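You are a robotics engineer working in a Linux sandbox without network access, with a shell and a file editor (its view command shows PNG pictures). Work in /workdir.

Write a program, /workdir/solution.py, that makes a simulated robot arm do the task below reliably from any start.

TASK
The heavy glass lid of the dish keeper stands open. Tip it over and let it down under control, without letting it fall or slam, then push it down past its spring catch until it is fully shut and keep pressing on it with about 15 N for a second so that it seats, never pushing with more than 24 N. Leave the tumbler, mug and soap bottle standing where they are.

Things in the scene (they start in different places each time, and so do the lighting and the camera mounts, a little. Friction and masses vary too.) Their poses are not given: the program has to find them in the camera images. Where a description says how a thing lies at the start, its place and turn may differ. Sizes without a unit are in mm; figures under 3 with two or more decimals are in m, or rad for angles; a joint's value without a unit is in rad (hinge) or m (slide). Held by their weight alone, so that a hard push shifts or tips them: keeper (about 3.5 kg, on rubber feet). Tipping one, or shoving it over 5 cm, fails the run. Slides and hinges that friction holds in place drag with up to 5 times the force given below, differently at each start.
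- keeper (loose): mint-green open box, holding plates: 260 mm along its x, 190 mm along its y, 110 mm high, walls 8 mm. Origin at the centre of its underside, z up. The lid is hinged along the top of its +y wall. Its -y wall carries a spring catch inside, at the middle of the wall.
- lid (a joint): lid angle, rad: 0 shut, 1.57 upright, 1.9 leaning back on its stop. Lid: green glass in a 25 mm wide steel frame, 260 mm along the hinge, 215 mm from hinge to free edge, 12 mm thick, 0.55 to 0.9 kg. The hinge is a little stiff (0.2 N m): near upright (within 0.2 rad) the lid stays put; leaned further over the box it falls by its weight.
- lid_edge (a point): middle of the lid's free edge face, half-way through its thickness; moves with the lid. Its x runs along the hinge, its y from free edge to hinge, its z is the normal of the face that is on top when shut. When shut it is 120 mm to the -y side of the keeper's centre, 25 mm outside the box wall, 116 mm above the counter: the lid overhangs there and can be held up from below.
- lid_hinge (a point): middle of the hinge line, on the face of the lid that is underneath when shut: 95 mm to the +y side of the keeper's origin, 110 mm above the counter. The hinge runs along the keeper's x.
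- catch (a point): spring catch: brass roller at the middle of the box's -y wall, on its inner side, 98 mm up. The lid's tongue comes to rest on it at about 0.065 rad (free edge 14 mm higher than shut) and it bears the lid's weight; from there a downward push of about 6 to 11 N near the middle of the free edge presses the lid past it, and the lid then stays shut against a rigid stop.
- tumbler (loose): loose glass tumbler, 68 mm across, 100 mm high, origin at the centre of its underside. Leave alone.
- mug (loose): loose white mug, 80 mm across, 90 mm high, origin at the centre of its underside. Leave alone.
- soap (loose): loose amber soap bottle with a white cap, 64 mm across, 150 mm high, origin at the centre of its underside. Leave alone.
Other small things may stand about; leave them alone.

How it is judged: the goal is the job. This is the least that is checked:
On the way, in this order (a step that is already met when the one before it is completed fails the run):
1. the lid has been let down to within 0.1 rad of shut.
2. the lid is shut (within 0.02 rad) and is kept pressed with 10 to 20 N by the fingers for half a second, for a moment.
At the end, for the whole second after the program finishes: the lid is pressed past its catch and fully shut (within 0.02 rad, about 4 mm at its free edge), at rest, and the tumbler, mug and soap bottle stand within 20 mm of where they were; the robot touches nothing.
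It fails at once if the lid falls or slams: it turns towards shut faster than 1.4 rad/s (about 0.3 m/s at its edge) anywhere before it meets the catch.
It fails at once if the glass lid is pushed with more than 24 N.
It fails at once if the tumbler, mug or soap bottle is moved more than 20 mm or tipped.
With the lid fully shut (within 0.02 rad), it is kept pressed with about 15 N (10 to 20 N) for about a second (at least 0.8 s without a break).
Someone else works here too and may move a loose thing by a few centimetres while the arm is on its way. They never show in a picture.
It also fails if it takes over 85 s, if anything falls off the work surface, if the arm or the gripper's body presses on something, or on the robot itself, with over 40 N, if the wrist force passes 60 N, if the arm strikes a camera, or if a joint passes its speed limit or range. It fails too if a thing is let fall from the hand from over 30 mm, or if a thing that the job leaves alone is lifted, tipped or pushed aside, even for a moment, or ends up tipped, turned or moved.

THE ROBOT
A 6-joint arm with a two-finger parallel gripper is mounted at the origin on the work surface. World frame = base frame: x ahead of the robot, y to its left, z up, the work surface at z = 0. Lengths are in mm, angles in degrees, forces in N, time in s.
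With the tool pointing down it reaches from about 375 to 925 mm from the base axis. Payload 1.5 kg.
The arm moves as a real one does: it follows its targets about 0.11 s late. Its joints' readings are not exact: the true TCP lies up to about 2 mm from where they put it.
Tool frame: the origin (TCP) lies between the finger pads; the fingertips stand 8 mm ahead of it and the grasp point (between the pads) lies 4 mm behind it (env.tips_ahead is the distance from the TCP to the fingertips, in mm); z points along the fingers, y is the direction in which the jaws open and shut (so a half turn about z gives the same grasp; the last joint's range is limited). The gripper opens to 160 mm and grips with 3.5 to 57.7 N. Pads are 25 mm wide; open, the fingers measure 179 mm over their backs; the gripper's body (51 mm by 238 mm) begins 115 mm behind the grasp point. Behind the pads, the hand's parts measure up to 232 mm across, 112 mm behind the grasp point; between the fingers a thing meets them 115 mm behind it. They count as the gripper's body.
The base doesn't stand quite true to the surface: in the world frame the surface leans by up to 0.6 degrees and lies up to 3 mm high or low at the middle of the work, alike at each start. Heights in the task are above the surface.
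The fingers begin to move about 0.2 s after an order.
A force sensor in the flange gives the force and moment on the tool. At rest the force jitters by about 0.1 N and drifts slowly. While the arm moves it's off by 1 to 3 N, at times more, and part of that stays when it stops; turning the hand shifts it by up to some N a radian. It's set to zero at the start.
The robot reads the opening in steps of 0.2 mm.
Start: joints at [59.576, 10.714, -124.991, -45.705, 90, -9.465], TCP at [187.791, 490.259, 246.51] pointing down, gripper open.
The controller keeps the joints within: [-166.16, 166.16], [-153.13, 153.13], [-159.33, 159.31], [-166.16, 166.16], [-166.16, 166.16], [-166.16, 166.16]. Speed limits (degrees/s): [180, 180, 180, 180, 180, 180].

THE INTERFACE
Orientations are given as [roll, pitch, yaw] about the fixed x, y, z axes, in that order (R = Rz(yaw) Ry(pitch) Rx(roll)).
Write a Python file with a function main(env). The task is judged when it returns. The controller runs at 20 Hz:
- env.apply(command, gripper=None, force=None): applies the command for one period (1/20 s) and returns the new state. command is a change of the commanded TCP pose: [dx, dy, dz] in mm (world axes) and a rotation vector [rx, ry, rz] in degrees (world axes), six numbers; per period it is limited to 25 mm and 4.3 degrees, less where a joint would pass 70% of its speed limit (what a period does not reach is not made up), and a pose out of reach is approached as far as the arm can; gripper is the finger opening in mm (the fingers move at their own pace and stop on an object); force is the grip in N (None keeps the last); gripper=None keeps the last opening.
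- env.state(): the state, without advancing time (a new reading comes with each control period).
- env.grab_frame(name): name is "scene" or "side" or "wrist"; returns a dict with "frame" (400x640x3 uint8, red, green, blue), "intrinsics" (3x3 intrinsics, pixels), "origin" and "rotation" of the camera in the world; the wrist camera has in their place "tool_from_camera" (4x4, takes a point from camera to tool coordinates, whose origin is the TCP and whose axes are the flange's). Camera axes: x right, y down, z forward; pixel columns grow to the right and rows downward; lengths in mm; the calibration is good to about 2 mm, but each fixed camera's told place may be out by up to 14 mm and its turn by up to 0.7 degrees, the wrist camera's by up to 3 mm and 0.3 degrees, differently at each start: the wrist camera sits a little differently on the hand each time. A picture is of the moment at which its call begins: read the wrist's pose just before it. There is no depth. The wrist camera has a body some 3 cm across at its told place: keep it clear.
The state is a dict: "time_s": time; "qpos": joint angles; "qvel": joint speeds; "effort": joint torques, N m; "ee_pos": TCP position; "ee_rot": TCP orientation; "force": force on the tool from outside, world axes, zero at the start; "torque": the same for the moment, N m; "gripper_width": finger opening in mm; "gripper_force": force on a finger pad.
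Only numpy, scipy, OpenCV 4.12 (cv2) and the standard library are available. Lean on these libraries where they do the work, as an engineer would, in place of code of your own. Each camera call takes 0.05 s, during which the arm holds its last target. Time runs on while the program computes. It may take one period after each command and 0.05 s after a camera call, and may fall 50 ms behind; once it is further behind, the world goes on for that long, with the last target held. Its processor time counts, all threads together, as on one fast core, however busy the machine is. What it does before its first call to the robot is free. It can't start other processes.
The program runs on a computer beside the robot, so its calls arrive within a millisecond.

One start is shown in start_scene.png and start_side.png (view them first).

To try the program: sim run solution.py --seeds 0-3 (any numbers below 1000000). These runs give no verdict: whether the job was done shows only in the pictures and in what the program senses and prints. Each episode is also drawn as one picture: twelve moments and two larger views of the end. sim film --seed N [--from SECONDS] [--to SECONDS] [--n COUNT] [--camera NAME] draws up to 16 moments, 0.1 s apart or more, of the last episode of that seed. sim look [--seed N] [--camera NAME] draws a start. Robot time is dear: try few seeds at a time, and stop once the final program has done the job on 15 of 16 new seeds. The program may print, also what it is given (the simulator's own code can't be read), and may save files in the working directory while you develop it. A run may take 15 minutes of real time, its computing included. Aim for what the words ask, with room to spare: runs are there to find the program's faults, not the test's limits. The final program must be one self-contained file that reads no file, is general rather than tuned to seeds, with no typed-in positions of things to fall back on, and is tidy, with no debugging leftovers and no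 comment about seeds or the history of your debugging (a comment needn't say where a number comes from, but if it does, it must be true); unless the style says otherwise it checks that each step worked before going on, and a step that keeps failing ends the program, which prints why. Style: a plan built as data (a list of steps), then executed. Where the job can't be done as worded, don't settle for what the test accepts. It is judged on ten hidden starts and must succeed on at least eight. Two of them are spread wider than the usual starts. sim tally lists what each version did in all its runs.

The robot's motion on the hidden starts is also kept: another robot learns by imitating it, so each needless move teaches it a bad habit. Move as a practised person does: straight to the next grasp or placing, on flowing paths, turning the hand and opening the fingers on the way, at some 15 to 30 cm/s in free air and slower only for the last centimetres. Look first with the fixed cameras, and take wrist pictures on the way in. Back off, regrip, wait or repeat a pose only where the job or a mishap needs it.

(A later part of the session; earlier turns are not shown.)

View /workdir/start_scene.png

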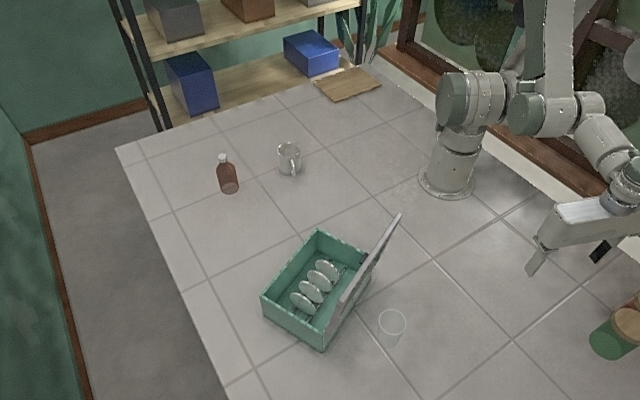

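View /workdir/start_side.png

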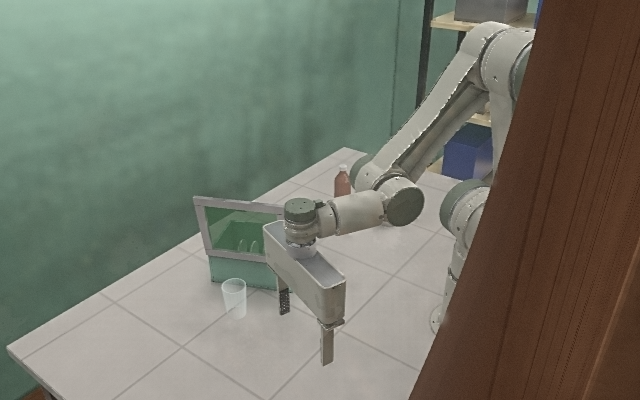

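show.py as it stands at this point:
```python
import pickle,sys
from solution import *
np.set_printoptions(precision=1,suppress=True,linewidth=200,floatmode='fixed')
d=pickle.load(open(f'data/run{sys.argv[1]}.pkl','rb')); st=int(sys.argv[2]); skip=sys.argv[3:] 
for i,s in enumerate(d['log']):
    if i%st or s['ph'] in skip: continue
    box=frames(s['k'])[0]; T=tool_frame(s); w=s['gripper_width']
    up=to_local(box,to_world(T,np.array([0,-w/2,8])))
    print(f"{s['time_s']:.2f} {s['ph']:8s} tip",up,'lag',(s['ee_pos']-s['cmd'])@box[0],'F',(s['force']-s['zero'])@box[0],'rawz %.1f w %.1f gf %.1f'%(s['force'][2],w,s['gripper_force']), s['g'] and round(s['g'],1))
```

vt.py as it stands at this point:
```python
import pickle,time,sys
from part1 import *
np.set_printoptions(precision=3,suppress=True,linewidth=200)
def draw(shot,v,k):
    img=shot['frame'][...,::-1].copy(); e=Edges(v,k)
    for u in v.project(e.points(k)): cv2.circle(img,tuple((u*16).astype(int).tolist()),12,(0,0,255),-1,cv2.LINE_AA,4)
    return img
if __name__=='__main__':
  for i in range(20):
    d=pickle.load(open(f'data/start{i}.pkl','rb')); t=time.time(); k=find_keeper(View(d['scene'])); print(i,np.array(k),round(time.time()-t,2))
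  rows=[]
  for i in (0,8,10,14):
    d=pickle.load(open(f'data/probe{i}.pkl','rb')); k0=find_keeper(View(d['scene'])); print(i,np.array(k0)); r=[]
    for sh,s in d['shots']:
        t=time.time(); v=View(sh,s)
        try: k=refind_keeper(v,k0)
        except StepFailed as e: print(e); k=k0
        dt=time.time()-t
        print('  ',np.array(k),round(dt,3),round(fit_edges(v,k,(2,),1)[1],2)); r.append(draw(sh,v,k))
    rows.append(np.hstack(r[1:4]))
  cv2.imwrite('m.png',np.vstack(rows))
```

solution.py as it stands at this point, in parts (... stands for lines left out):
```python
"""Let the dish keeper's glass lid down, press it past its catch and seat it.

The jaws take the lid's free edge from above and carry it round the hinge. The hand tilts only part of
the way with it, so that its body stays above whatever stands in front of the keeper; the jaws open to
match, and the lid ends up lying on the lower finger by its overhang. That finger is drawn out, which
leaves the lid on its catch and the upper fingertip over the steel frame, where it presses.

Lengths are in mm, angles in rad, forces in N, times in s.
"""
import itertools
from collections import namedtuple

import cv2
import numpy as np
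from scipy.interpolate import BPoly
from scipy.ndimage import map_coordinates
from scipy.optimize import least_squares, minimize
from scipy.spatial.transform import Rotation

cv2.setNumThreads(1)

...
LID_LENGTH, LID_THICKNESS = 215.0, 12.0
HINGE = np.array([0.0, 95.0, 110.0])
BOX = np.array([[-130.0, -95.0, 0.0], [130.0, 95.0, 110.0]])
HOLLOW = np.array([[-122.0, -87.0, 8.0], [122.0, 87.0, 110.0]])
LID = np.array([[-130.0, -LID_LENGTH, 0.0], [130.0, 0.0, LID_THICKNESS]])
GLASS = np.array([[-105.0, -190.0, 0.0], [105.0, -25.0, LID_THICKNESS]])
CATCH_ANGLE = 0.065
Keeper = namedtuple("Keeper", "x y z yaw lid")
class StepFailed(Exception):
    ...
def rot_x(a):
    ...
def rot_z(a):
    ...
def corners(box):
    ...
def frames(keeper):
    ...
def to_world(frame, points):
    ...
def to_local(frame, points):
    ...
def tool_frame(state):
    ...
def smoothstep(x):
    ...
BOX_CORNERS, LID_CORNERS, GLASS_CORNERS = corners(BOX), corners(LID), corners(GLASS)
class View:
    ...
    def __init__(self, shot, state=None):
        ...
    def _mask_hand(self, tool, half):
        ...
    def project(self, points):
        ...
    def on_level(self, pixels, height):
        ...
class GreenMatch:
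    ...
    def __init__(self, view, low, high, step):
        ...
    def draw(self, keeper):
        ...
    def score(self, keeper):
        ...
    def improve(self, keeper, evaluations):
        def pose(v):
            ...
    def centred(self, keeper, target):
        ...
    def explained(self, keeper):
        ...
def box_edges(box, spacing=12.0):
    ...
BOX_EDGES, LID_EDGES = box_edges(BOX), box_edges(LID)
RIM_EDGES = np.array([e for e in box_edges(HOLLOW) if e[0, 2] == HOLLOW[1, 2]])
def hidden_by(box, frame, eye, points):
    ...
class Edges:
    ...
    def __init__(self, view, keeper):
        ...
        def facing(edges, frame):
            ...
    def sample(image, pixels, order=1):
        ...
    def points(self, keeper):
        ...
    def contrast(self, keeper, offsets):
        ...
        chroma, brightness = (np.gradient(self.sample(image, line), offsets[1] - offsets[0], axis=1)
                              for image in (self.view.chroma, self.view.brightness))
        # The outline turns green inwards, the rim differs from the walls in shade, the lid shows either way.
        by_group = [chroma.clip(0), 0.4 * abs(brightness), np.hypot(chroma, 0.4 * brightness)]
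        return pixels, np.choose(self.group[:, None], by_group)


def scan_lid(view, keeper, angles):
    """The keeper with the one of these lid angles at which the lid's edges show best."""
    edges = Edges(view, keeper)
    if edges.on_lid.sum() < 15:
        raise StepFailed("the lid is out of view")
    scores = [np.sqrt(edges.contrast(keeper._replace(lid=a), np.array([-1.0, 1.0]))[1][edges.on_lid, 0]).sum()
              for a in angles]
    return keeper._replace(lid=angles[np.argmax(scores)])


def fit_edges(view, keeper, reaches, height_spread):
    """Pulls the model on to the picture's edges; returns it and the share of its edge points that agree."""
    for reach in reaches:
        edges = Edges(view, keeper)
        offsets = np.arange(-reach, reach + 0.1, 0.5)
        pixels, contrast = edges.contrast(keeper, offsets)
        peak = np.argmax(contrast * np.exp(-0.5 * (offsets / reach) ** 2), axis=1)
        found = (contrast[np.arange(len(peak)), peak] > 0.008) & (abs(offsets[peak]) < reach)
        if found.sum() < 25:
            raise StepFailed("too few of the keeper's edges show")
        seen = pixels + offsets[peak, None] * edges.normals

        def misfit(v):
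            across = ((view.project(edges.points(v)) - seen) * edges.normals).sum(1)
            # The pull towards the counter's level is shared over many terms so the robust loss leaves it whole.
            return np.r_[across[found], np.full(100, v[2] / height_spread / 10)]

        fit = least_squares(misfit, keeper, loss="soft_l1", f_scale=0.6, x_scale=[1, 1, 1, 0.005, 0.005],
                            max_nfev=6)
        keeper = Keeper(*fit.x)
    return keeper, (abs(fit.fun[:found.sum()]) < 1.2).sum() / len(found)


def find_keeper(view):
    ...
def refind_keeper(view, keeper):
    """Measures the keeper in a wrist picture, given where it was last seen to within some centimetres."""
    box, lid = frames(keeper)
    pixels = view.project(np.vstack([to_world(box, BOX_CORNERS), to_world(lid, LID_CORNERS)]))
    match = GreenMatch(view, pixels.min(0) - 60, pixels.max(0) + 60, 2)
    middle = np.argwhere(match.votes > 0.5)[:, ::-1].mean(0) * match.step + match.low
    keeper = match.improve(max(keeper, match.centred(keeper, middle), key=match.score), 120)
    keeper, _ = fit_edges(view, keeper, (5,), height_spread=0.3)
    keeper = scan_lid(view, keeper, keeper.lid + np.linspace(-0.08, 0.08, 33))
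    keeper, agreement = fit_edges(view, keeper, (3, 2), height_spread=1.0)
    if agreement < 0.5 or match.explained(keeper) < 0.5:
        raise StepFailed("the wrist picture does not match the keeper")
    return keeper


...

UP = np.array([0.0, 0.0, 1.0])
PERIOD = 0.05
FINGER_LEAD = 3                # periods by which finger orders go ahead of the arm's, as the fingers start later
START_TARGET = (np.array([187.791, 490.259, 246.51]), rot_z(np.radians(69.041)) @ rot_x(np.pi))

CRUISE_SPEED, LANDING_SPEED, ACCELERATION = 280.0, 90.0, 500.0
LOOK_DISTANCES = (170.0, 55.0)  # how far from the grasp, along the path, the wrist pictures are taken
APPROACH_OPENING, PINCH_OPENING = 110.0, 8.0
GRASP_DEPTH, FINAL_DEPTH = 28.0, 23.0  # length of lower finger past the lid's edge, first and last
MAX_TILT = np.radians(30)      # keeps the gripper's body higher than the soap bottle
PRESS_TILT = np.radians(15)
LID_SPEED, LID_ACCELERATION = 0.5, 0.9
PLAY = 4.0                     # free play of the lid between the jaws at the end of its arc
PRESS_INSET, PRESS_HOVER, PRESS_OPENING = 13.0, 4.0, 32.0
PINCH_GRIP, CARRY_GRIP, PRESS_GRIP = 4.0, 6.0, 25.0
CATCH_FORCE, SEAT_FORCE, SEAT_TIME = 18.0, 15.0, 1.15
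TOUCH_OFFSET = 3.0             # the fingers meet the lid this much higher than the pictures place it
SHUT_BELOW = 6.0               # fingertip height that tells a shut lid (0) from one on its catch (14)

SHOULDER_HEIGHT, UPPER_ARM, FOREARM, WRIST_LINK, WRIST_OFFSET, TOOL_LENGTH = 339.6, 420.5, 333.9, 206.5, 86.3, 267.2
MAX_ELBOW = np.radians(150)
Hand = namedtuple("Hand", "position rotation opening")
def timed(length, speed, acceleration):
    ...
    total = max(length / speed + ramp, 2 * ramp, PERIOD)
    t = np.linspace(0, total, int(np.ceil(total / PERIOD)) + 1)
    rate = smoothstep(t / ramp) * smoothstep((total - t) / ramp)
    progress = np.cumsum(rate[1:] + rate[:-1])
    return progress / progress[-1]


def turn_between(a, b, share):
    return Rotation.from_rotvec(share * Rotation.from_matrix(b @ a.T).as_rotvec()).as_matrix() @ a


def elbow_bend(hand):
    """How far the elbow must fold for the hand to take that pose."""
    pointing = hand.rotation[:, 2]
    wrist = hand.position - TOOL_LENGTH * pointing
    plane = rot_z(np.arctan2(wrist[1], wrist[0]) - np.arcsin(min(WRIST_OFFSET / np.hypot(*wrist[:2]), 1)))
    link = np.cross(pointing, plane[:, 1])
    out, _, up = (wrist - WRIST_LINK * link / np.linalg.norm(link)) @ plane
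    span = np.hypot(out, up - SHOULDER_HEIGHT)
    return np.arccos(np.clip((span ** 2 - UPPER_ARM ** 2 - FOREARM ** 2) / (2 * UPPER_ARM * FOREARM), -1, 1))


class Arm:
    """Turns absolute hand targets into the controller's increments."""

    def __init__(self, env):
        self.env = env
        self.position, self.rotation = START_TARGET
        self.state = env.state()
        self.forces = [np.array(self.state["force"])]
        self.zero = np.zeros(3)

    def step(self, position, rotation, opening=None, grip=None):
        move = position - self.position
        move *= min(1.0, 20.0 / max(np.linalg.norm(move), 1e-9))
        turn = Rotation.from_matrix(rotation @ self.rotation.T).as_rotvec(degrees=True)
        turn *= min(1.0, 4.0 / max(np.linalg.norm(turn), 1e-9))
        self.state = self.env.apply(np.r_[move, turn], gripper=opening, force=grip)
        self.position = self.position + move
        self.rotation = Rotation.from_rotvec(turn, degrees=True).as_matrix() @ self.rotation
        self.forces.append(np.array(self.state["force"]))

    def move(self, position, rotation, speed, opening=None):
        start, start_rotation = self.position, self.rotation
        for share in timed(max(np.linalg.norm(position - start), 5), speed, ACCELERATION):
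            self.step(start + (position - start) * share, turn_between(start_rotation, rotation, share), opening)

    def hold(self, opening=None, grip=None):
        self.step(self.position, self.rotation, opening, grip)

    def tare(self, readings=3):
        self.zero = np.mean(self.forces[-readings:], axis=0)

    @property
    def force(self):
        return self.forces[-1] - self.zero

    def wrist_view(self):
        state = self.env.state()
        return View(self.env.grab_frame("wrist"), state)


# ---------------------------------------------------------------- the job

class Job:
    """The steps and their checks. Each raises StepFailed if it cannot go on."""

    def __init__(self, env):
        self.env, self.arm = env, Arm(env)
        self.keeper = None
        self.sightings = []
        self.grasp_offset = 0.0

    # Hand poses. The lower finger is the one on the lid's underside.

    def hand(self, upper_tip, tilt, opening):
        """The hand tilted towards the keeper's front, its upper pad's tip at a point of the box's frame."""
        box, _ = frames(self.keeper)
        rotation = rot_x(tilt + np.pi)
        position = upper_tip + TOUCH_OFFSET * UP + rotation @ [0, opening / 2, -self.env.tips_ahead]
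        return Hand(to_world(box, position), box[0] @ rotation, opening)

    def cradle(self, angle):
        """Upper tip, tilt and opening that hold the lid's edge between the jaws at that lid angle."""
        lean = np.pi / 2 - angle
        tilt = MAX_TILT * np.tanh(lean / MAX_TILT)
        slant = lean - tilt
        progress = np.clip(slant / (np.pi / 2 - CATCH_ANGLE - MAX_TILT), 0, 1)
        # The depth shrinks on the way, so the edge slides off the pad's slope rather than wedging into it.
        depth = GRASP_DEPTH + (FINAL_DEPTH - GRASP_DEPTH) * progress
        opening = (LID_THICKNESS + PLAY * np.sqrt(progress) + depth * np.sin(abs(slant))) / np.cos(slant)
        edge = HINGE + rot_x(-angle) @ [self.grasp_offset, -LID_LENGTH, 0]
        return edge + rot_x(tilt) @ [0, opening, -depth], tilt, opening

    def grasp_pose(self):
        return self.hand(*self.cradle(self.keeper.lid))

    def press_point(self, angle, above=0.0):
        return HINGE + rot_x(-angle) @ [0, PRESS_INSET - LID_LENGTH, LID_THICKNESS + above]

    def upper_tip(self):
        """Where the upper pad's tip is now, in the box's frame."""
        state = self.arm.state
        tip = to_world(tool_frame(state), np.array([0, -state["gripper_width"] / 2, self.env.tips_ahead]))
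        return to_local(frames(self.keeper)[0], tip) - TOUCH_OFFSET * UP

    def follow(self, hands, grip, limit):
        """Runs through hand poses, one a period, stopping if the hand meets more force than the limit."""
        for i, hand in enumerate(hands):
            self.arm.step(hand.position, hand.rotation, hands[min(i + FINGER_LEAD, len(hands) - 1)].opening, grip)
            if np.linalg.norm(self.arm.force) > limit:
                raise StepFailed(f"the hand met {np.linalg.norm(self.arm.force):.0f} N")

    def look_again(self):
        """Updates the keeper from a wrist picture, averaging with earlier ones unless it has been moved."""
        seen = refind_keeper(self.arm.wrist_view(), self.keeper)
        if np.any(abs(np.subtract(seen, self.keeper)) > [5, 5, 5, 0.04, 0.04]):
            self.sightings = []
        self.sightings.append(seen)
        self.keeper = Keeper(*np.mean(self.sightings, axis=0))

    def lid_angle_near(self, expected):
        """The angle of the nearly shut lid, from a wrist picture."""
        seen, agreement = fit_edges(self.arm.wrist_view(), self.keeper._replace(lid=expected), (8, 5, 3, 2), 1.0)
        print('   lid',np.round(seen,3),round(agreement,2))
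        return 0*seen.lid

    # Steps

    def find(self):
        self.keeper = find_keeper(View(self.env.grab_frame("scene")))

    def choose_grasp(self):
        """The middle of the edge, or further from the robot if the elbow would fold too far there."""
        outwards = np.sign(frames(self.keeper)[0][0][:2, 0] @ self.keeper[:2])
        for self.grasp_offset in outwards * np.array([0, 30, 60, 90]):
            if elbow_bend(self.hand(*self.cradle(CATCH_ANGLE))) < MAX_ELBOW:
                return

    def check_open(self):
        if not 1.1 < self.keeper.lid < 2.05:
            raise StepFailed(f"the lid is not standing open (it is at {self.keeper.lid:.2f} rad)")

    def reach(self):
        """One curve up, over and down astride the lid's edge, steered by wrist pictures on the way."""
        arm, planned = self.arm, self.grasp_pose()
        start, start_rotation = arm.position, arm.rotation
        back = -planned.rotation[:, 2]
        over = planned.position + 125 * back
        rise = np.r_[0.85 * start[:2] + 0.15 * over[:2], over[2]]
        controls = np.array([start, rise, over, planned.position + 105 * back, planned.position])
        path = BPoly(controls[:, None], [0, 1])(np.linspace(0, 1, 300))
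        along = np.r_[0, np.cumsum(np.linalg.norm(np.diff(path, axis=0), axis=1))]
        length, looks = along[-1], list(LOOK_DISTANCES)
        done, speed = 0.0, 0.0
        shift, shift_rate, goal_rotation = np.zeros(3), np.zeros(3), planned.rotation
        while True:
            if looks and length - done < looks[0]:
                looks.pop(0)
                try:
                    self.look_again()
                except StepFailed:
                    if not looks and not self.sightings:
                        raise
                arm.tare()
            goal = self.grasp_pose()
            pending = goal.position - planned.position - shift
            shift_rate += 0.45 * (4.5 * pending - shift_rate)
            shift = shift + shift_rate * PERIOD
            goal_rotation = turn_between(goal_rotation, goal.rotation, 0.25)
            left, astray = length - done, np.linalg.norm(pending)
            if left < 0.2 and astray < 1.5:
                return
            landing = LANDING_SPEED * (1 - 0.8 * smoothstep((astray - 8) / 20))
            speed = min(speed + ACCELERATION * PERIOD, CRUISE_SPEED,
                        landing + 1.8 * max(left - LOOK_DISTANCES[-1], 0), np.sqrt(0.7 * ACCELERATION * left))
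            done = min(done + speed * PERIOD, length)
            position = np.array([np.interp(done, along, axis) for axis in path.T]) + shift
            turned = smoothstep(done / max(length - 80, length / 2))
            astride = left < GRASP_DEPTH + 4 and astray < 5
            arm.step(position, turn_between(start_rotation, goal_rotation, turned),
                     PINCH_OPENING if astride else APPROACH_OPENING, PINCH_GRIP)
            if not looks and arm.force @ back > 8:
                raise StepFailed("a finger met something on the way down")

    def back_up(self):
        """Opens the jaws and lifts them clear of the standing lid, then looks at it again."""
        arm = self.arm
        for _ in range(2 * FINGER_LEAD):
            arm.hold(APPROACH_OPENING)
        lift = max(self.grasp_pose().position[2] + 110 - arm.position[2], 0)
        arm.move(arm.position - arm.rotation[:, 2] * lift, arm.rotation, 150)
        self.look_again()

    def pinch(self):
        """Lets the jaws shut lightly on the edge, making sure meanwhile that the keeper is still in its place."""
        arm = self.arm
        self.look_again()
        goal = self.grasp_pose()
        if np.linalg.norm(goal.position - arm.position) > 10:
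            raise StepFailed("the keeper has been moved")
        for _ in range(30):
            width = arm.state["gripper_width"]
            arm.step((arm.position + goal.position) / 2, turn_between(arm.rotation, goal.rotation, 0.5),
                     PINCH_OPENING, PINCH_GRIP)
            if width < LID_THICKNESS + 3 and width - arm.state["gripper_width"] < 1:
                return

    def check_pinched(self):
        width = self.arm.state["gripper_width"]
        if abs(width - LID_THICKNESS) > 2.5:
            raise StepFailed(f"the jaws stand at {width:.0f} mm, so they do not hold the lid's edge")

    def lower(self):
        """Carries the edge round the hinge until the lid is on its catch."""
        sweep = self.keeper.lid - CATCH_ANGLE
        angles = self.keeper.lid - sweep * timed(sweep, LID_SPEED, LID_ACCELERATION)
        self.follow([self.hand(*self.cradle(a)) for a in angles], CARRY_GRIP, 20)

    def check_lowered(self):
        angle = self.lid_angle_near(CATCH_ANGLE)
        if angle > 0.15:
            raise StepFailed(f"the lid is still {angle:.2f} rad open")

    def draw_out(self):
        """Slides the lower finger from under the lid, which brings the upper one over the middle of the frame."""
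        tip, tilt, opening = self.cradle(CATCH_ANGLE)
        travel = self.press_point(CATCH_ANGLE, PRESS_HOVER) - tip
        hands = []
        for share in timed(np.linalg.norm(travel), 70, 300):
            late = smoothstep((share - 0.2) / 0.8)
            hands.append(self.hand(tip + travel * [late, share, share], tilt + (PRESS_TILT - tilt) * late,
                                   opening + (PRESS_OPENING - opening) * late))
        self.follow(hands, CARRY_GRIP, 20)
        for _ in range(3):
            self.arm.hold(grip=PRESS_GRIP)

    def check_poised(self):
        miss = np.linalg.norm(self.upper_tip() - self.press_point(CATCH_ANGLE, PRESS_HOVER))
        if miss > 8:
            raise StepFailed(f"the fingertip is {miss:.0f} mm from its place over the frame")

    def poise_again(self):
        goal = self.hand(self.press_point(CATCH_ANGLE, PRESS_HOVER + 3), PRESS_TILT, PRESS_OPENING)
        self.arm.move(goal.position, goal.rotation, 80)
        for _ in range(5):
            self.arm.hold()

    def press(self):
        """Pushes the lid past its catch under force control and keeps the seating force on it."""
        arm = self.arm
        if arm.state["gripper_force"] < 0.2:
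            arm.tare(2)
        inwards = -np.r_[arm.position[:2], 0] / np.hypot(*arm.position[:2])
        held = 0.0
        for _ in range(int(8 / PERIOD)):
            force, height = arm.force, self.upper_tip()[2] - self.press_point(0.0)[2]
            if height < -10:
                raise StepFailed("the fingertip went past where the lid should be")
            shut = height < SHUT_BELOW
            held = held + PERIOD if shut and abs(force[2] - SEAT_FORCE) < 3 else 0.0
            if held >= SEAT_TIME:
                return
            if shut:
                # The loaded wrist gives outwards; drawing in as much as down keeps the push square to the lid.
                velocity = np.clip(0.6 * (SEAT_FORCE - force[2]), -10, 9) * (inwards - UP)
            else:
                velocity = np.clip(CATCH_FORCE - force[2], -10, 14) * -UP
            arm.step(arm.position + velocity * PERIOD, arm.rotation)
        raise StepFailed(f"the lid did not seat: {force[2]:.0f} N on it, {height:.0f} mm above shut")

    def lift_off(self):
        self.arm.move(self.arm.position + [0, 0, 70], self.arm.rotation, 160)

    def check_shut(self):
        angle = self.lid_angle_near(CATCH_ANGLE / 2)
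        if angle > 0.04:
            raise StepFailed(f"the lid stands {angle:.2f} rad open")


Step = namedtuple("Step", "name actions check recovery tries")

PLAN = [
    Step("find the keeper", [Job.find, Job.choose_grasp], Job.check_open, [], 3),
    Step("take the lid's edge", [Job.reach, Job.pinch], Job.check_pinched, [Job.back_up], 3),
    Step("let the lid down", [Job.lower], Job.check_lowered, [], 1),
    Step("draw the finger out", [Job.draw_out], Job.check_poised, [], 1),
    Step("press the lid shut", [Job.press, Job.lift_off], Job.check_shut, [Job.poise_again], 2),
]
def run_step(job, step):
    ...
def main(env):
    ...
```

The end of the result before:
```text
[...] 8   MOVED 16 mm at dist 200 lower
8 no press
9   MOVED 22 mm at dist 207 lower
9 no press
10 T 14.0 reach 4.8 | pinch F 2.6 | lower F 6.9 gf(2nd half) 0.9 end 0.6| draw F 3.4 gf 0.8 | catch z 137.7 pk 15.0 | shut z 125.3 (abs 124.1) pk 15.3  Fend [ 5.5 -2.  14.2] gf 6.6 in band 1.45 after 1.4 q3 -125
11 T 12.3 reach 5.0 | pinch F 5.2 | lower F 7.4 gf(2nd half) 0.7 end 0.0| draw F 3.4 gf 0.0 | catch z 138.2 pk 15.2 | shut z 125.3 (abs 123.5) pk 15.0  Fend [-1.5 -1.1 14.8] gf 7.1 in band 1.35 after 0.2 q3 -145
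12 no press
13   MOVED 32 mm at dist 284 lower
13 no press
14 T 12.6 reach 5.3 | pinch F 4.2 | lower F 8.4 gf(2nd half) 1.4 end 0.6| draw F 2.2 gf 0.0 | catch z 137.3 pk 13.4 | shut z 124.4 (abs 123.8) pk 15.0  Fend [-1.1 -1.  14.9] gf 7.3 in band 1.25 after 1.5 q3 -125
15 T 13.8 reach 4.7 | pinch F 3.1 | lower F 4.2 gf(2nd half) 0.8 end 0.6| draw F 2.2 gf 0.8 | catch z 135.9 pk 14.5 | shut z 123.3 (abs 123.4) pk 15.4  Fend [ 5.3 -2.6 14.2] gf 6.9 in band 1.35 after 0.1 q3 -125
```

```bash
cd /workdir; sim film --seed 8 --from 6.5 --to 7.2 --n 8 --camera wrist; sim film --seed 9 --from 6.7 --to 7.4 --n 8 --camera wrist; python3 show.py 12 1 reach lower pinch back_up | tail -8; python3 - <<'E'
import pickle,glob,os
from vt import *
f=sorted(glob.glob('pics/part_*'),key=os.path.getmtime)[-2:]
cv2.imwrite('m2.png',np.vstack([cv2.imread(x) for x in f]))
im=[]
for n in (12,13):
    d=pickle.load(open(f'data/run{n}.pkl','rb')); k=find_keeper(View(d['shots'][0][1])); r=[]
    for _,sh,st in d['shots'][1:4]:
        v=View(sh,st); k=refind_keeper(v,k); r.append(cv2.resize(draw(sh,v,k)[:,200:520],None,fx=1.7,fy=1.7))
    im.append(np.hstack(r))
cv2.imwrite('m.png',np.vstack(im))
E
```

View /workdir/m2.png

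View /workdir/m.png

```text
picture: /workdir/pics/part_5_8.png
picture: /workdir/pics/part_6_9.png
10.78 draw_out tip [  0.3 -92.8 141.4] lag [ 0.3  4.9 -1.8] F [ 0.4  3.4 -1.8] rawz -1.8 w 37.6 gf 1.7 32.0
10.82 draw_out tip [  0.2 -93.0 141.5] lag [ 0.2  8.2 -1.5] F [ 2.5  7.8 -3.4] rawz -3.4 w 35.0 gf 3.1 32.0
10.88 draw_out tip [  0.2 -93.1 141.6] lag [ 0.2 10.6 -1.3] F [ 2.9 11.3 -5.3] rawz -5.3 w 33.5 gf 4.7 32.0
10.93 draw_out tip [  0.1 -93.5 141.6] lag [ 0.1 11.5 -1.2] F [ 2.7 14.3 -4.8] rawz -4.8 w 32.7 gf 6.1 32.0
10.97 draw_out tip [ -0.2 -94.8 141.5] lag [-0.2 10.0 -1.2] F [ 2.5 13.3 -3.2] rawz -3.3 w 33.3 gf 6.0 32.0
11.03 draw_out tip [ -0.4 -96.5 141.4] lag [-0.4  8.7 -1.2] F [ 1.1 11.7 -1.7] rawz -1.7 w 32.5 gf 5.7 None
11.07 draw_out tip [ -0.5 -97.0 141.4] lag [-0.5  8.3 -1.1] F [ 1.3 12.6 -1.7] rawz -1.7 w 32.3 gf 5.8 None
11.12 draw_out tip [ -0.5 -97.0 141.3] lag [-0.5  8.4 -1.2] F [ 1.1 12.1 -1.9] rawz -1.9 w 32.3 gf 5.8 None
```

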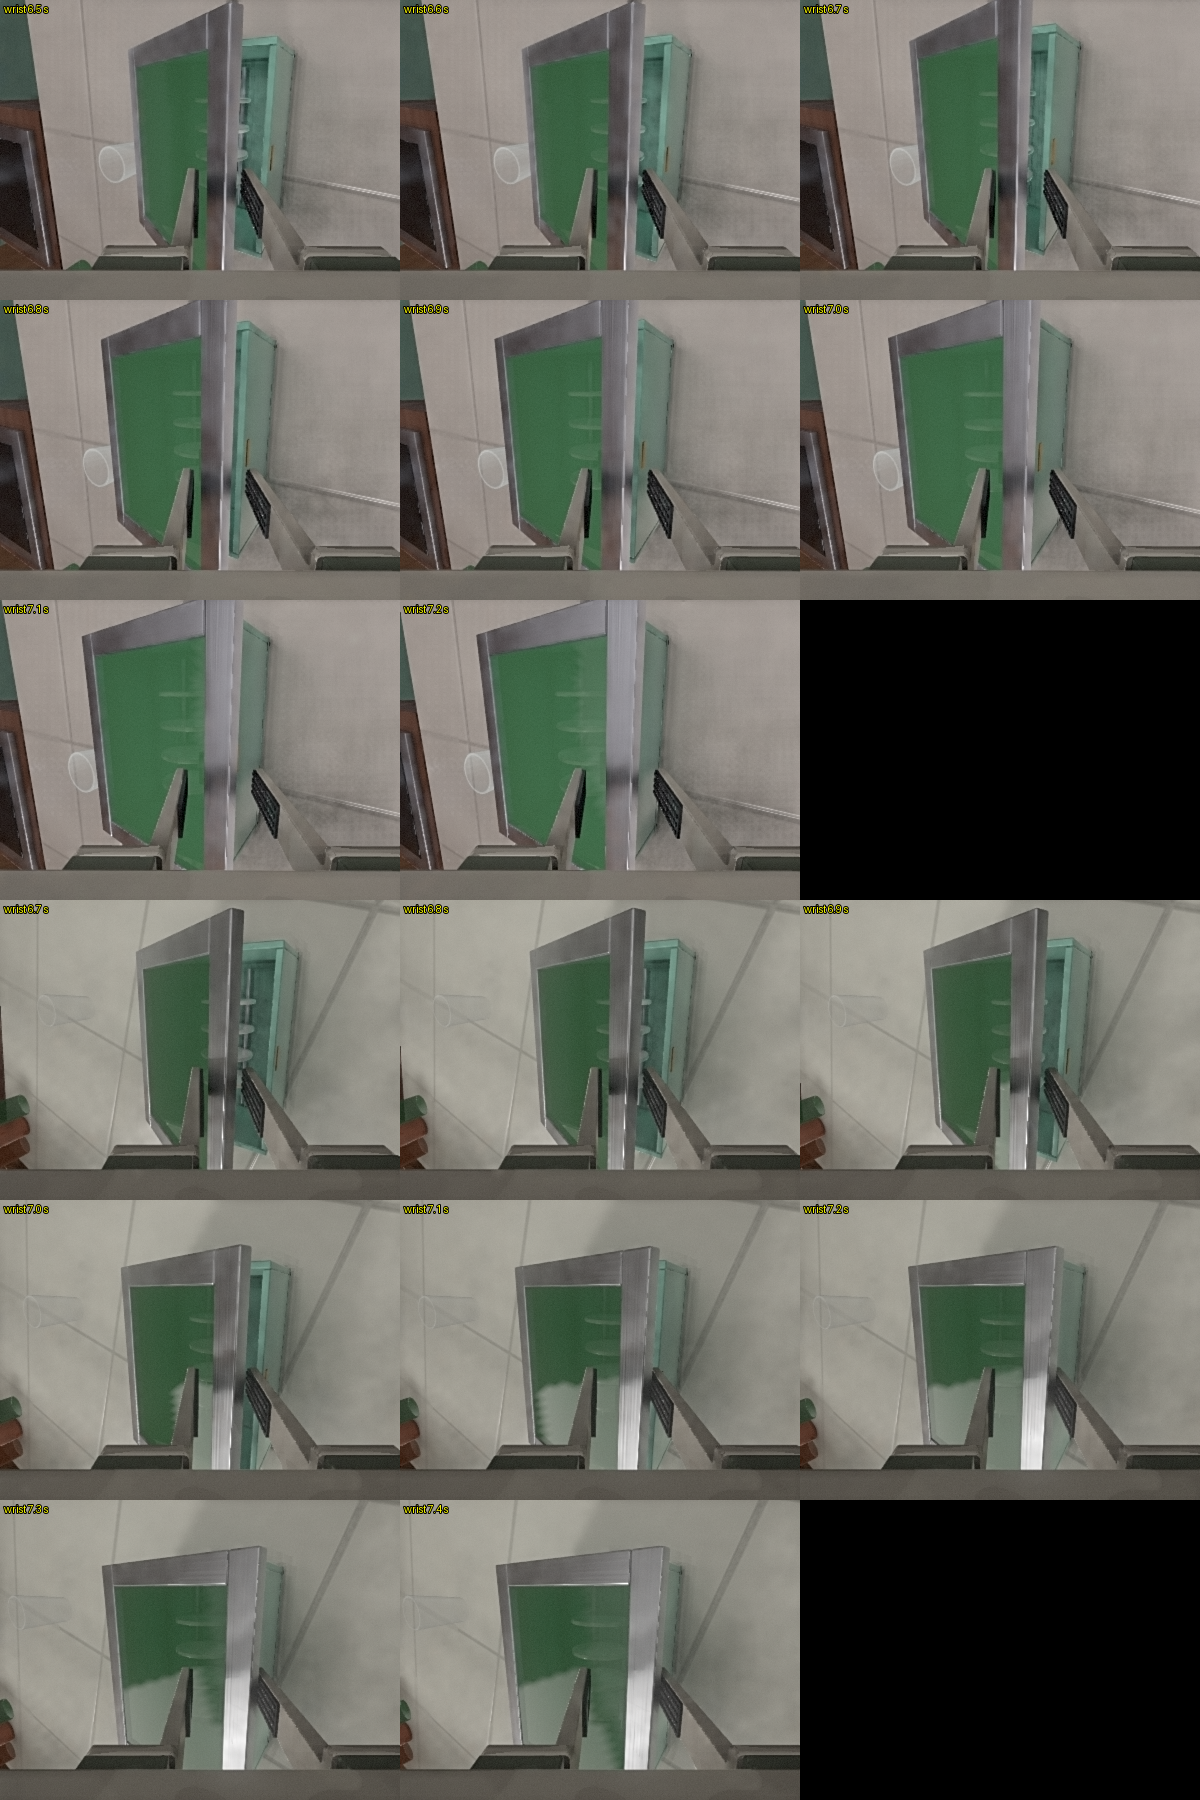

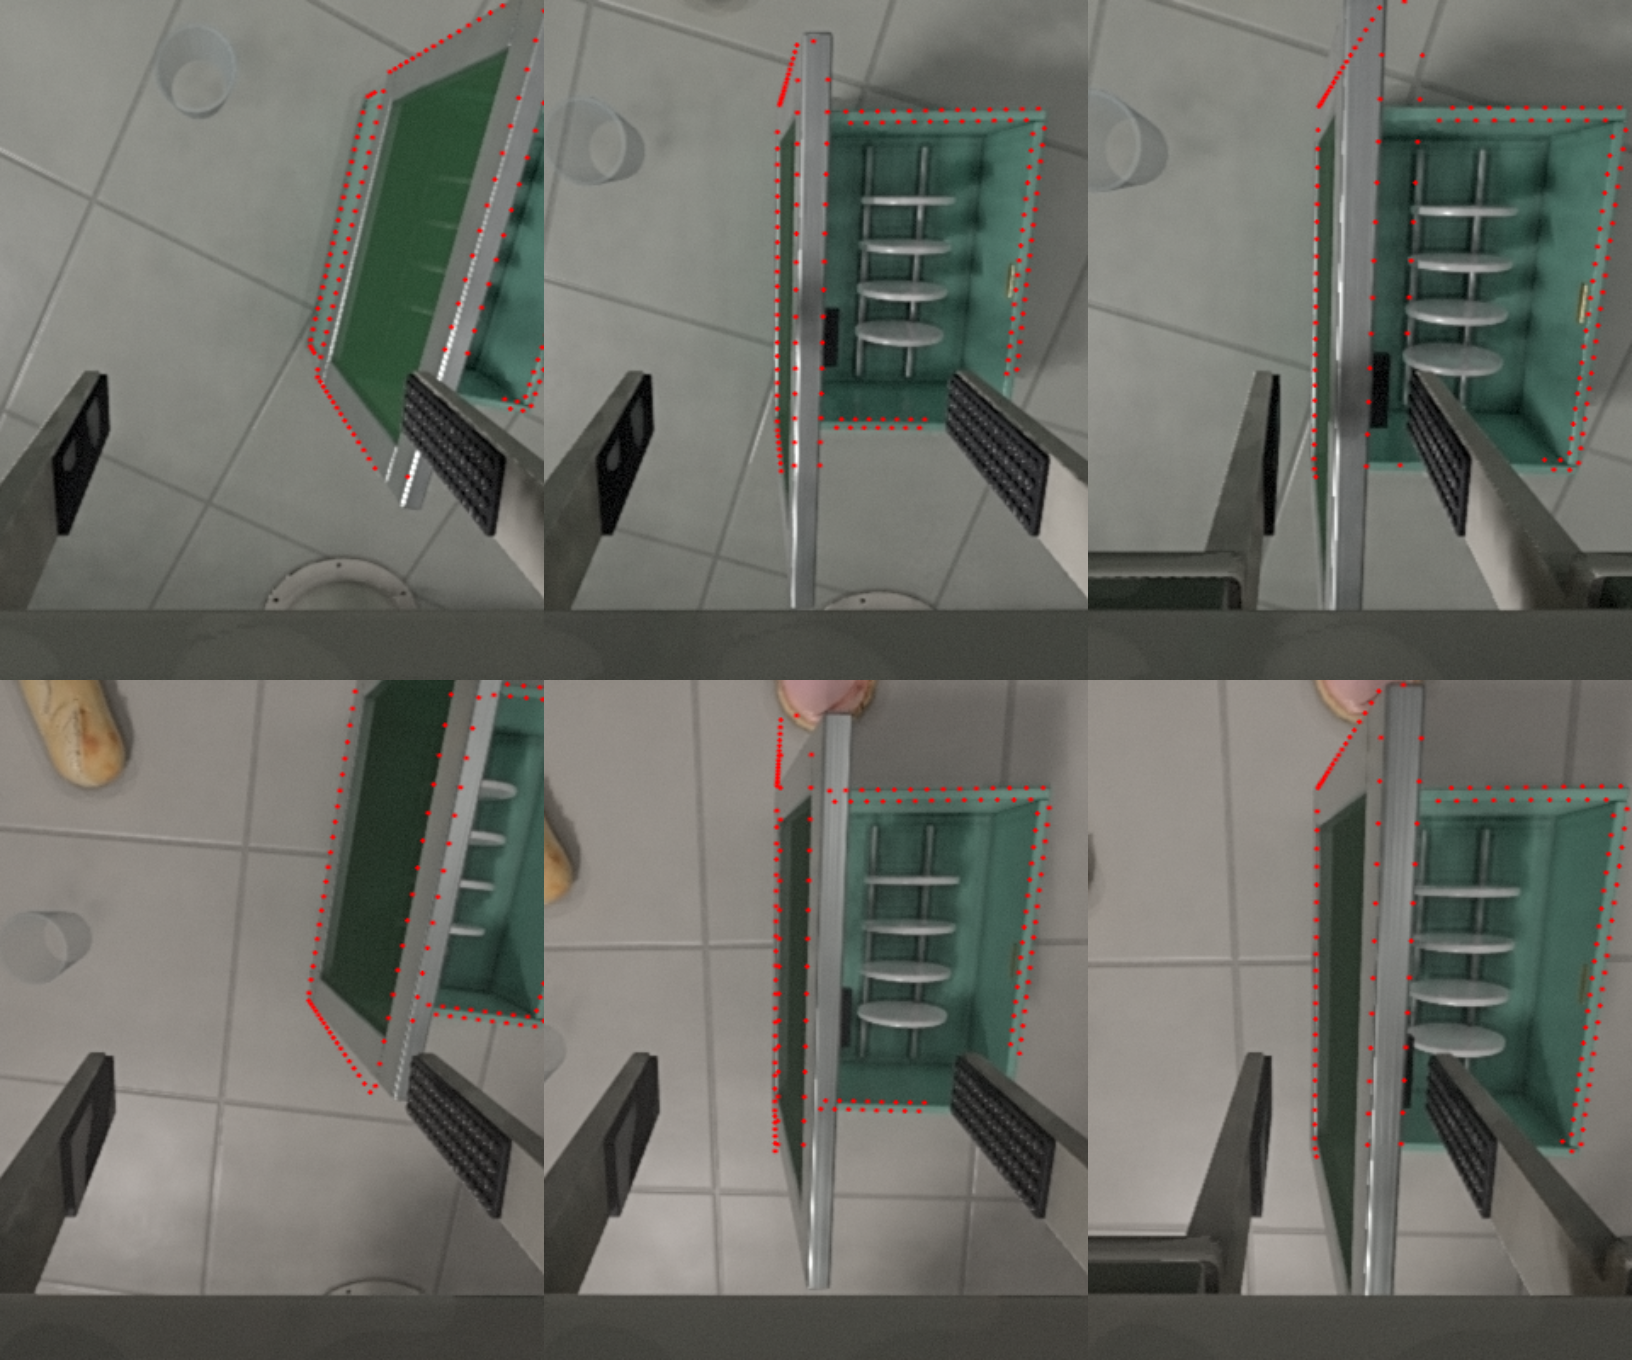

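```bash
cd /workdir; cp part1.py p1.bak; cp part2.py p2.bak; python3 - <<'E'
def rep(a,b):
    global s
    assert s.count(a)==1,a
    s=s.replace(a,b)
def between(a,b,new):
    global s
    i=s.index(a);j=s.index(b,i);s=s[:i]+new+s[j:]
s=open('part1.py').read()
between("def scan_lid","def fit_edges","")
between("    keeper = match.improve(max(keeper, match.centred","    if agreement < 0.5",'''    rough = match.improve(max(keeper, match.centred(keeper, middle), key=match.score), 120)
    if abs(rough.lid - keeper.lid) < 0.15:
        # Seen from above, the lid's long edges are easily mistaken for each other: start from the known angle.
        rough = rough._replace(lid=keeper.lid)
    keeper, _ = fit_edges(view, rough, (6, 4), height_spread=0.3)
    keeper, agreement = fit_edges(view, keeper, (3, 2), height_spread=1.0)
''')
rep("import BPoly","import BSpline")
rep('''leaves the lid on its catch and the upper fingertip over the steel frame, where it presses.
''','''leaves the lid on its catch and the upper fingertip over the steel frame, where it presses.

The keeper may be shifted by someone else as the hand comes close to it, and a shift with the lid between
the jaws knocks or drops the lid. The hand therefore comes close over the box first, touching nothing,
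and measures the keeper again from there before it takes the lid.
''')
open('part1.py','w').write(s)

s=open('part2.py').read()
between("LOOK_DISTANCES =","GRASP_DEPTH,",'''CROSSING_HEIGHT = 378.0        # of the TCP, to pass over the standing lid
CLOSE_HEIGHT, CLOSE_GAP = 175.0, 110.0  # the TCP's height over the box and its distance in front of the lid
LAST_LOOK = 55.0               # how far from the grasp, along the path, the last wrist picture is taken
APPROACH_OPENING, PINCH_OPENING = 70.0, 8.0
''')
rep("PLAY = 4.0 ","END_ANGLE = 0.05               # the arc ends a little below the catch, which takes the lid off the finger\nPLAY = 4.0 ")
rep("13.0, 4.0, 32.0","13.0, 10.0, 32.0")
rep('''def turn_between''','''def hop(start, goal):
    """A rounded path up, across at the crossing height and down on to the goal; also the distance along it."""
    up_there = np.r_[start[:2], CROSSING_HEIGHT]
    over = goal.position - goal.rotation[:, 2] * (CROSSING_HEIGHT - goal.position[2]) * [0.3, 0.3, 1 / -goal.rotation[2, 2]]
    across = over - up_there
    rounding = min(90 / np.linalg.norm(across), 0.45)
    controls = [start, up_there + 0.1 * across, over - rounding * across, over,
                over + (goal.position - over) * min(90 / np.linalg.norm(goal.position - over), 0.5), goal.position]
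    knots = np.r_[0, 0, np.linspace(0, 1, len(controls) - 1), 1, 1]
    path = BSpline(knots, np.array(controls), 2)(np.linspace(0, 1, 300))
    return path, np.r_[0, np.cumsum(np.linalg.norm(np.diff(path, axis=0), axis=1))]


def turn_between''')
rep('''    def press_point''','''    def close_pose(self):
        """Low over the open box, tilted so that the gripper's body stays above and in front of the lid."""
        box, _ = frames(self.keeper)
        edge = HINGE[1] - LID_LENGTH * np.cos(self.keeper.lid)
        position = np.array([self.grasp_offset / 2, min(edge - CLOSE_GAP, 0), CLOSE_HEIGHT])
        return Hand(to_world(box, position), box[0] @ rot_x(MAX_TILT + np.pi), APPROACH_OPENING)

    def press_point''')
between("    def reach(self)","    def back_up",'''    def come_close(self):
        arm, goal = self.arm, self.close_pose()
        start_rotation = arm.rotation
        path, along = hop(arm.position, goal)
        hands = [Hand(point_along(path, along, share * along[-1]),
                      turn_between(start_rotation, goal.rotation, smoothstep(share * along[-1] / (along[-1] - 50))),
                      goal.opening)
                 for share in timed(along[-1], CRUISE_SPEED, 1.4 * ACCELERATION)]
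        self.follow(hands, PINCH_GRIP, 15)

    def check_close(self):
        miss = np.linalg.norm(self.arm.state["ee_pos"] - self.close_pose().position)
        if miss > 25:
            raise StepFailed(f"the hand stopped {miss:.0f} mm short of its place over the box")

    def glance(self):
        """A wrist picture that may come to nothing, because a later one follows."""
        try:
            self.look_again()
        except StepFailed:
            self.sightings = []

    def reach(self):
        """One curve over and down astride the lid's edge, corrected by a wrist picture on the way down."""
        arm, planned = self.arm, self.grasp_pose()
        start_rotation, back = arm.rotation, -planned.rotation[:, 2]
        path, along = hop(arm.position, planned)
        length, looked = along[-1], False
        done, speed = 0.0, 0.0
        shift, shift_rate, goal_rotation = np.zeros(3), np.zeros(3), planned.rotation
        while True:
            if not looked and length - done < LAST_LOOK:
                self.look_again()
                looked = True
            goal = self.grasp_pose()
            pending = goal.position - planned.position - shift
            shift_rate += 0.45 * (4.5 * pending - shift_rate)
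            shift = shift + shift_rate * PERIOD
            goal_rotation = turn_between(goal_rotation, goal.rotation, 0.25)
            left, astray = length - done, np.linalg.norm(pending)
            if left < 0.2 and astray < 1.5:
                return
            landing = LANDING_SPEED * (1 - 0.9 * smoothstep((astray - 6) / 14))
            speed = min(speed + ACCELERATION * PERIOD, CRUISE_SPEED,
                        landing + 1.5 * max(left - LAST_LOOK, 0), np.sqrt(0.7 * ACCELERATION * left))
            done = min(done + speed * PERIOD, length)
            turned = smoothstep(done / max(length - LAST_LOOK, length / 2))
            astride = left < GRASP_DEPTH - 4 and astray < 5
            arm.step(point_along(path, along, done) + shift, turn_between(start_rotation, goal_rotation, turned),
                     PINCH_OPENING if astride else APPROACH_OPENING, PINCH_GRIP)
            if left > GRASP_DEPTH + 10:
                arm.tare()
            elif arm.force @ back > 8:
                raise StepFailed("a finger met something on the way down")

''')
rep('''def turn_between''','''def point_along(path, along, distance):
    return np.array([np.interp(distance, along, axis) for axis in path.T])


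def turn_between''')
rep("max(self.grasp_pose().position[2] + 110 - arm.position[2], 0)","max(CROSSING_HEIGHT - 5 - arm.position[2], 0)")
rep("sweep = self.keeper.lid - CATCH_ANGLE","sweep = self.keeper.lid - END_ANGLE")
rep("tip, tilt, opening = self.cradle(CATCH_ANGLE)","tip, tilt, opening = self.cradle(END_ANGLE)")
rep("elbow_bend(self.hand(*self.cradle(CATCH_ANGLE)))","elbow_bend(self.hand(*self.cradle(END_ANGLE)))")
rep("np.pi / 2 - CATCH_ANGLE - MAX_TILT","np.pi / 2 - END_ANGLE - MAX_TILT")
rep('''            late = smoothstep((share - 0.2) / 0.8)
            hands.append(self.hand(tip + travel * [late, share, share], tilt''','''            # The upper tip rises early, to clear the step from the glass up to the frame.
            early, late = 1 - (1 - min(share / 0.8, 1)) ** 1.5, smoothstep((share - 0.2) / 0.8)
            hands.append(self.hand(tip + travel * [late, share, early], tilt''')
rep("np.clip(CATCH_FORCE - force[2], -10, 14) * -UP","np.clip(CATCH_FORCE - force[2], -10, 13) * (2 if height > 20 else 1) * -UP")
rep('''    Step("take the lid's edge", [Job.reach''','''    Step("come close over the box", [Job.come_close], Job.check_close, [], 1),
    Step("take the lid's edge", [Job.glance, Job.reach''')
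open('part2.py','w').write(s)
E
cat part1.py part2.py > solution.py
cat > clear.py <<'E'
# kinematic dry run: clearances hand<->lid (with keeper shifts) and elbow bend over a widened spread of starts
import solution as S
from solution import *
class E:
    tips_ahead=8
    def __init__(s): s.p,s.R=START_TARGET; s.w=160; s.log=[]; s.q=[160]*3
    def state(s): return dict(force=[0,0,0],ee_pos=s.p,ee_rot=Rotation.from_matrix(s.R).as_euler('xyz',degrees=True),gripper_width=s.w)
    def apply(s,c,gripper=None,force=None):
        s.p=s.p+c[:3]; s.R=Rotation.from_rotvec(c[3:],degrees=True).as_matrix()@s.R; s.q.append(gripper or s.q[-1]); s.w+=np.clip(s.q[-4]-s.w,-10,10); s.log.append((s.p,s.R,s.w,np.linalg.norm(c[3:]))); return s.state()
def pts(w):
    g=lambda b,n:np.array(list(itertools.product(*[np.linspace(b[0][i],b[1][i],n[i]) for i in range(3)])))
    return np.vstack([g([[-26,-119,-190],[26,119,-116]],(3,13,3)),g([[-13,w/2,-116],[13,w/2+13,8]],(2,2,9)),g([[-13,-w/2-13,-116],[13,-w/2,8]],(2,2,9)),g([[60,-38,-210],[98,0,-172]],(2,2,2))])
def dist(k,P):
    b,l=frames(k); f=lambda box,Q:np.linalg.norm(np.maximum(0,np.maximum(box[0]-Q,Q-box[1])),axis=1).min()
    return min(f(LID,to_local(l,P)),f(BOX,to_local(b,P)))
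K=np.load('K.npy')[:,1:6]; m=K.mean(0); rows=[]
for k in np.vstack([K[::2],(m+(K-m)*1.3)[1::2]]):
    e=E(); j=Job(e); j.keeper=k=Keeper(*k); j.choose_grasp(); j.look_again=lambda:None
    j.come_close(); n=len(e.log); j.reach(); n2=len(e.log); dy=rot_z(k.yaw)[:2,1]
    c1=999
    for p,R,w,_ in e.log[:n]:
        P=to_world((R,p),pts(w)); sh=50 if np.linalg.norm(p-k[:3])<340 else 20
        c1=min(c1,*[dist(k._replace(x=k.x+a*sh*dy[0],y=k.y+a*sh*dy[1]),P) for a in (-1,0,1)])
    c2=min(dist(k,to_world((R,p),pts(w))) for p,R,w,_ in e.log[n:] if w>65)
    j.lower(); j.draw_out()
    eb=[np.degrees(elbow_bend(Hand(*l[:3]))) for l in e.log]
    rows.append([*k,j.grasp_offset,c1,c2,max(eb[:n2]),max(eb[n2:]),min(eb),np.linalg.norm(e.log[n-1][0]-k[:3]),n*.05,(n2-n)*.05,max(l[3] for l in e.log)])
    if len(rows)==6: ex=np.array([to_local(frames(k)[0],l[0]) for l in e.log[:n2]])
np.set_printoptions(precision=1,suppress=True,linewidth=200); r=np.array(rows)
print('x y z yaw lid off c1 c2 elbA elbB minelb dist t1 t2 turn');print(r.min(0));print(r.max(0))
for c in (6,7): print(r[np.argsort(r[:,c])[:5]])
for c in (8,9): print(r[np.argsort(-r[:,c])[:4]])
print(ex[::3])
E
python3 clear.py; cat > vt2.py <<'E'
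import pickle
from solution import *
np.set_printoptions(precision=3,suppress=True,linewidth=200)
for n in range(16):
    d=pickle.load(open(f'data/run{n}.pkl','rb')); k0=find_keeper(View(d['shots'][0][1])); r=[]
    for _,sh,st in d['shots'][1:4]:
        try: r.append(np.array(refind_keeper(View(sh,st),k0)))
        except StepFailed as e: print(e)
    print(n,round(k0.lid,3),np.array(r)[:,4],np.ptp(r,axis=0),np.mean(r,0)[2])
E
python3 vt2.py
```

```text
x y z yaw lid off c1 c2 elbA elbB minelb dist t1 t2 turn
[ 377.8 -145.6   -1.    -1.     1.3    0.     5.4   23.1  125.    85.5   56.6  175.     2.7    2.4    1.7]
[729.4 259.3   0.3   0.7   1.8  90.   22.9  29.  147.8 158.1 120.7 188.9   4.    2.5   3.4]
[[521.3 161.9  -0.7  -0.    1.6   0.    5.4  27.6 132.8 133.7  99.2 175.    3.1   2.4   2.3]
 [509.2 -81.1  -0.3  -0.2   1.6   0.    5.5  27.5 127.4 126.1 107.2 175.    3.7   2.4   2.4]
 [584.9 -89.   -0.4  -0.    1.6   0.    5.5  27.7 125.  109.6  91.2 175.    3.9   2.4   2.3]
 [630.1  -9.9  -0.7   0.3   1.6   0.    5.6  27.7 125.  106.1  80.1 175.    3.8   2.4   2.3]
 [556.3  83.2  -0.1   0.7   1.6   0.    5.8  27.5 125.  122.7  83.7 175.    3.4   2.4   2.4]]
[[ 639.4    1.1   -0.4    0.1    1.3    0.    22.9   23.1  125.   102.5   80.7  188.9    3.9    2.4    1.7]
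 [ 501.8  -74.5   -0.6   -0.3    1.8    0.    17.8   24.5  134.1  133.3  102.3  175.     3.7    2.5    2.7]
 [ 624.2 -105.4    0.1   -0.4    1.8    0.    16.    24.9  125.5  116.1   79.3  175.     4.     2.5    2.7]
 [ 611.9    9.9   -0.3   -0.4    1.8    0.    15.6   25.   125.   125.8   78.5  175.     3.6    2.5    2.7]
 [ 484.    32.3   -0.5   -0.2    1.8    0.    14.8   25.2  140.3  140.   104.3  175.     3.3    2.5    2.6]]
[[450.8 110.3  -0.   -0.3   1.4  60.   19.3  25.9 147.8 152.9 112.5 183.5   3.2   2.4   2.6]
 [418.5 -35.8  -0.4  -0.3   1.6   0.   16.5  28.7 147.8 148.1 120.7 176.    3.5   2.4   2.4]
 [449.7  16.8  -0.4  -0.3   1.6   0.    7.2  27.9 147.7 148.1 113.4 175.    3.3   2.4   2.5]
 [450.3  60.3  -0.3  -0.2   1.4   0.   19.1  26.1 146.7 148.1 119.7 180.3   3.2   2.4   2.4]]
[[475.  210.5  -0.5  -0.6   1.7  90.    8.5  26.8 145.1 158.1  81.2 180.7   2.9   2.5   3.4]
 [450.8 110.3  -0.   -0.3   1.4  60.   19.3  25.9 147.8 152.9 112.5 183.5   3.2   2.4   2.6]
 [489.6  17.2  -0.6  -0.6   1.6  60.    5.8  27.7 145.6 152.8  96.1 177.6   3.4   2.4   2.9]
 [484.5 202.4  -0.6  -0.2   1.7   0.    8.3  26.7 143.6 149.1  94.5 175.    2.9   2.5   2.9]]
[[-527.9  501.5  246.9]
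 [-524.2  497.7  255.5]
 [-510.9  484.   279.9]
 [-489.3  461.9  307. ]
 [-464.5  436.4  328.5]
 [-437.8  409.   344.8]
 [-410.1  380.5  356.9]
 [-381.7  351.4  365.6]
 [-353.   321.9  371.7]
 [-324.1  292.3  375.5]
 [-295.2  262.5  377.6]
 [-266.1  232.7  378.1]
 [-237.1  203.   378.1]
 [-208.1  173.2  378.1]
 [-179.1  143.4  378.1]
 [-150.1  113.6  378.1]
 [-121.1   83.8  378.1]
 [ -92.    54.   378.1]
 [ -63.    24.2  378.1]
 [ -34.    -5.6  378.1]
 [  -6.7  -31.7  365.2]
 [  -0.   -32.5  325.2]
 [   0.   -26.4  284.1]
 [   0.   -20.2  243. ]
 [   0.   -14.3  203.7]
 [   0.   -10.7  179.8]
 [   0.   -10.   175. ]
 [   0.    -9.6  182.5]
 [   0.    -8.4  201.2]
 [   0.    -6.2  231.1]
 [  -0.    -2.5  271.2]
 [   0.     2.8  312.9]
 [  -0.    10.8  351.7]
 [  -0.    30.3  378.1]
 [   0.    60.1  378.1]
 [   0.    83.7  378. ]
 [   0.   101.2  372.4]
 [   0.   105.9  358.9]
 [  -0.   105.8  345.4]
 [  -0.   105.7  331.9]
 [   0.   105.6  319.6]
 [   0.   105.6  311.4]
 [   0.   105.5  307.8]]
0 1.7 [1.694 1.691 1.696] [1.714 2.042 1.818 0.01  0.006] -0.7840380985221751
1 1.516 [1.524 1.525 1.53 ] [1.567 2.25  2.926 0.006 0.006] -2.089365174484239
2 1.625 [1.622 1.631 1.632] [0.226 0.362 0.595 0.006 0.01 ] 0.1395345240370742
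3 1.457 [1.453 1.465 1.462] [0.553 1.604 1.582 0.008 0.012] 1.4175201739704206
4 1.621 [1.614 1.625 1.624] [0.709 1.098 0.997 0.001 0.011] -1.6819735390387376
5 1.464 [1.442 1.452 1.452] [0.27  0.685 0.437 0.003 0.01 ] -0.19867420829888807
6 1.746 [1.741 1.745 1.745] [0.517 0.794 0.579 0.002 0.004] 1.5080541913034022
7 1.53 [1.52  1.531 1.532] [0.702 2.138 0.968 0.009 0.012] 1.0603546809335436
8 1.72 [1.708 1.712 1.738] [0.386 1.217 1.804 0.007 0.031] -0.870161583678021
9 1.654 [1.655 1.668 1.663] [0.709 0.953 1.408 0.008 0.013] 0.163742168585107
10 1.594 [1.583 1.595 1.599] [0.689 1.585 1.32  0.001 0.015] -1.273383508078443
11 1.492 [1.483 1.489 1.491] [0.603 2.001 1.033 0.014 0.008] -1.7767773539012939
12 1.551 [1.536 1.545 1.55 ] [1.151 2.422 2.331 0.008 0.015] -1.079344678493582
13 1.469 [1.451 1.464 1.465] [0.607 2.484 4.124 0.013 0.015] -0.13548660150489863
14 1.626 [1.627 1.637 1.632] [0.684 2.209 0.719 0.013 0.01 ] -0.613859416635984
15 1.611 [1.603 1.611 1.609] [0.749 2.078 1.443 0.01  0.008] 0.08682303099384002
```

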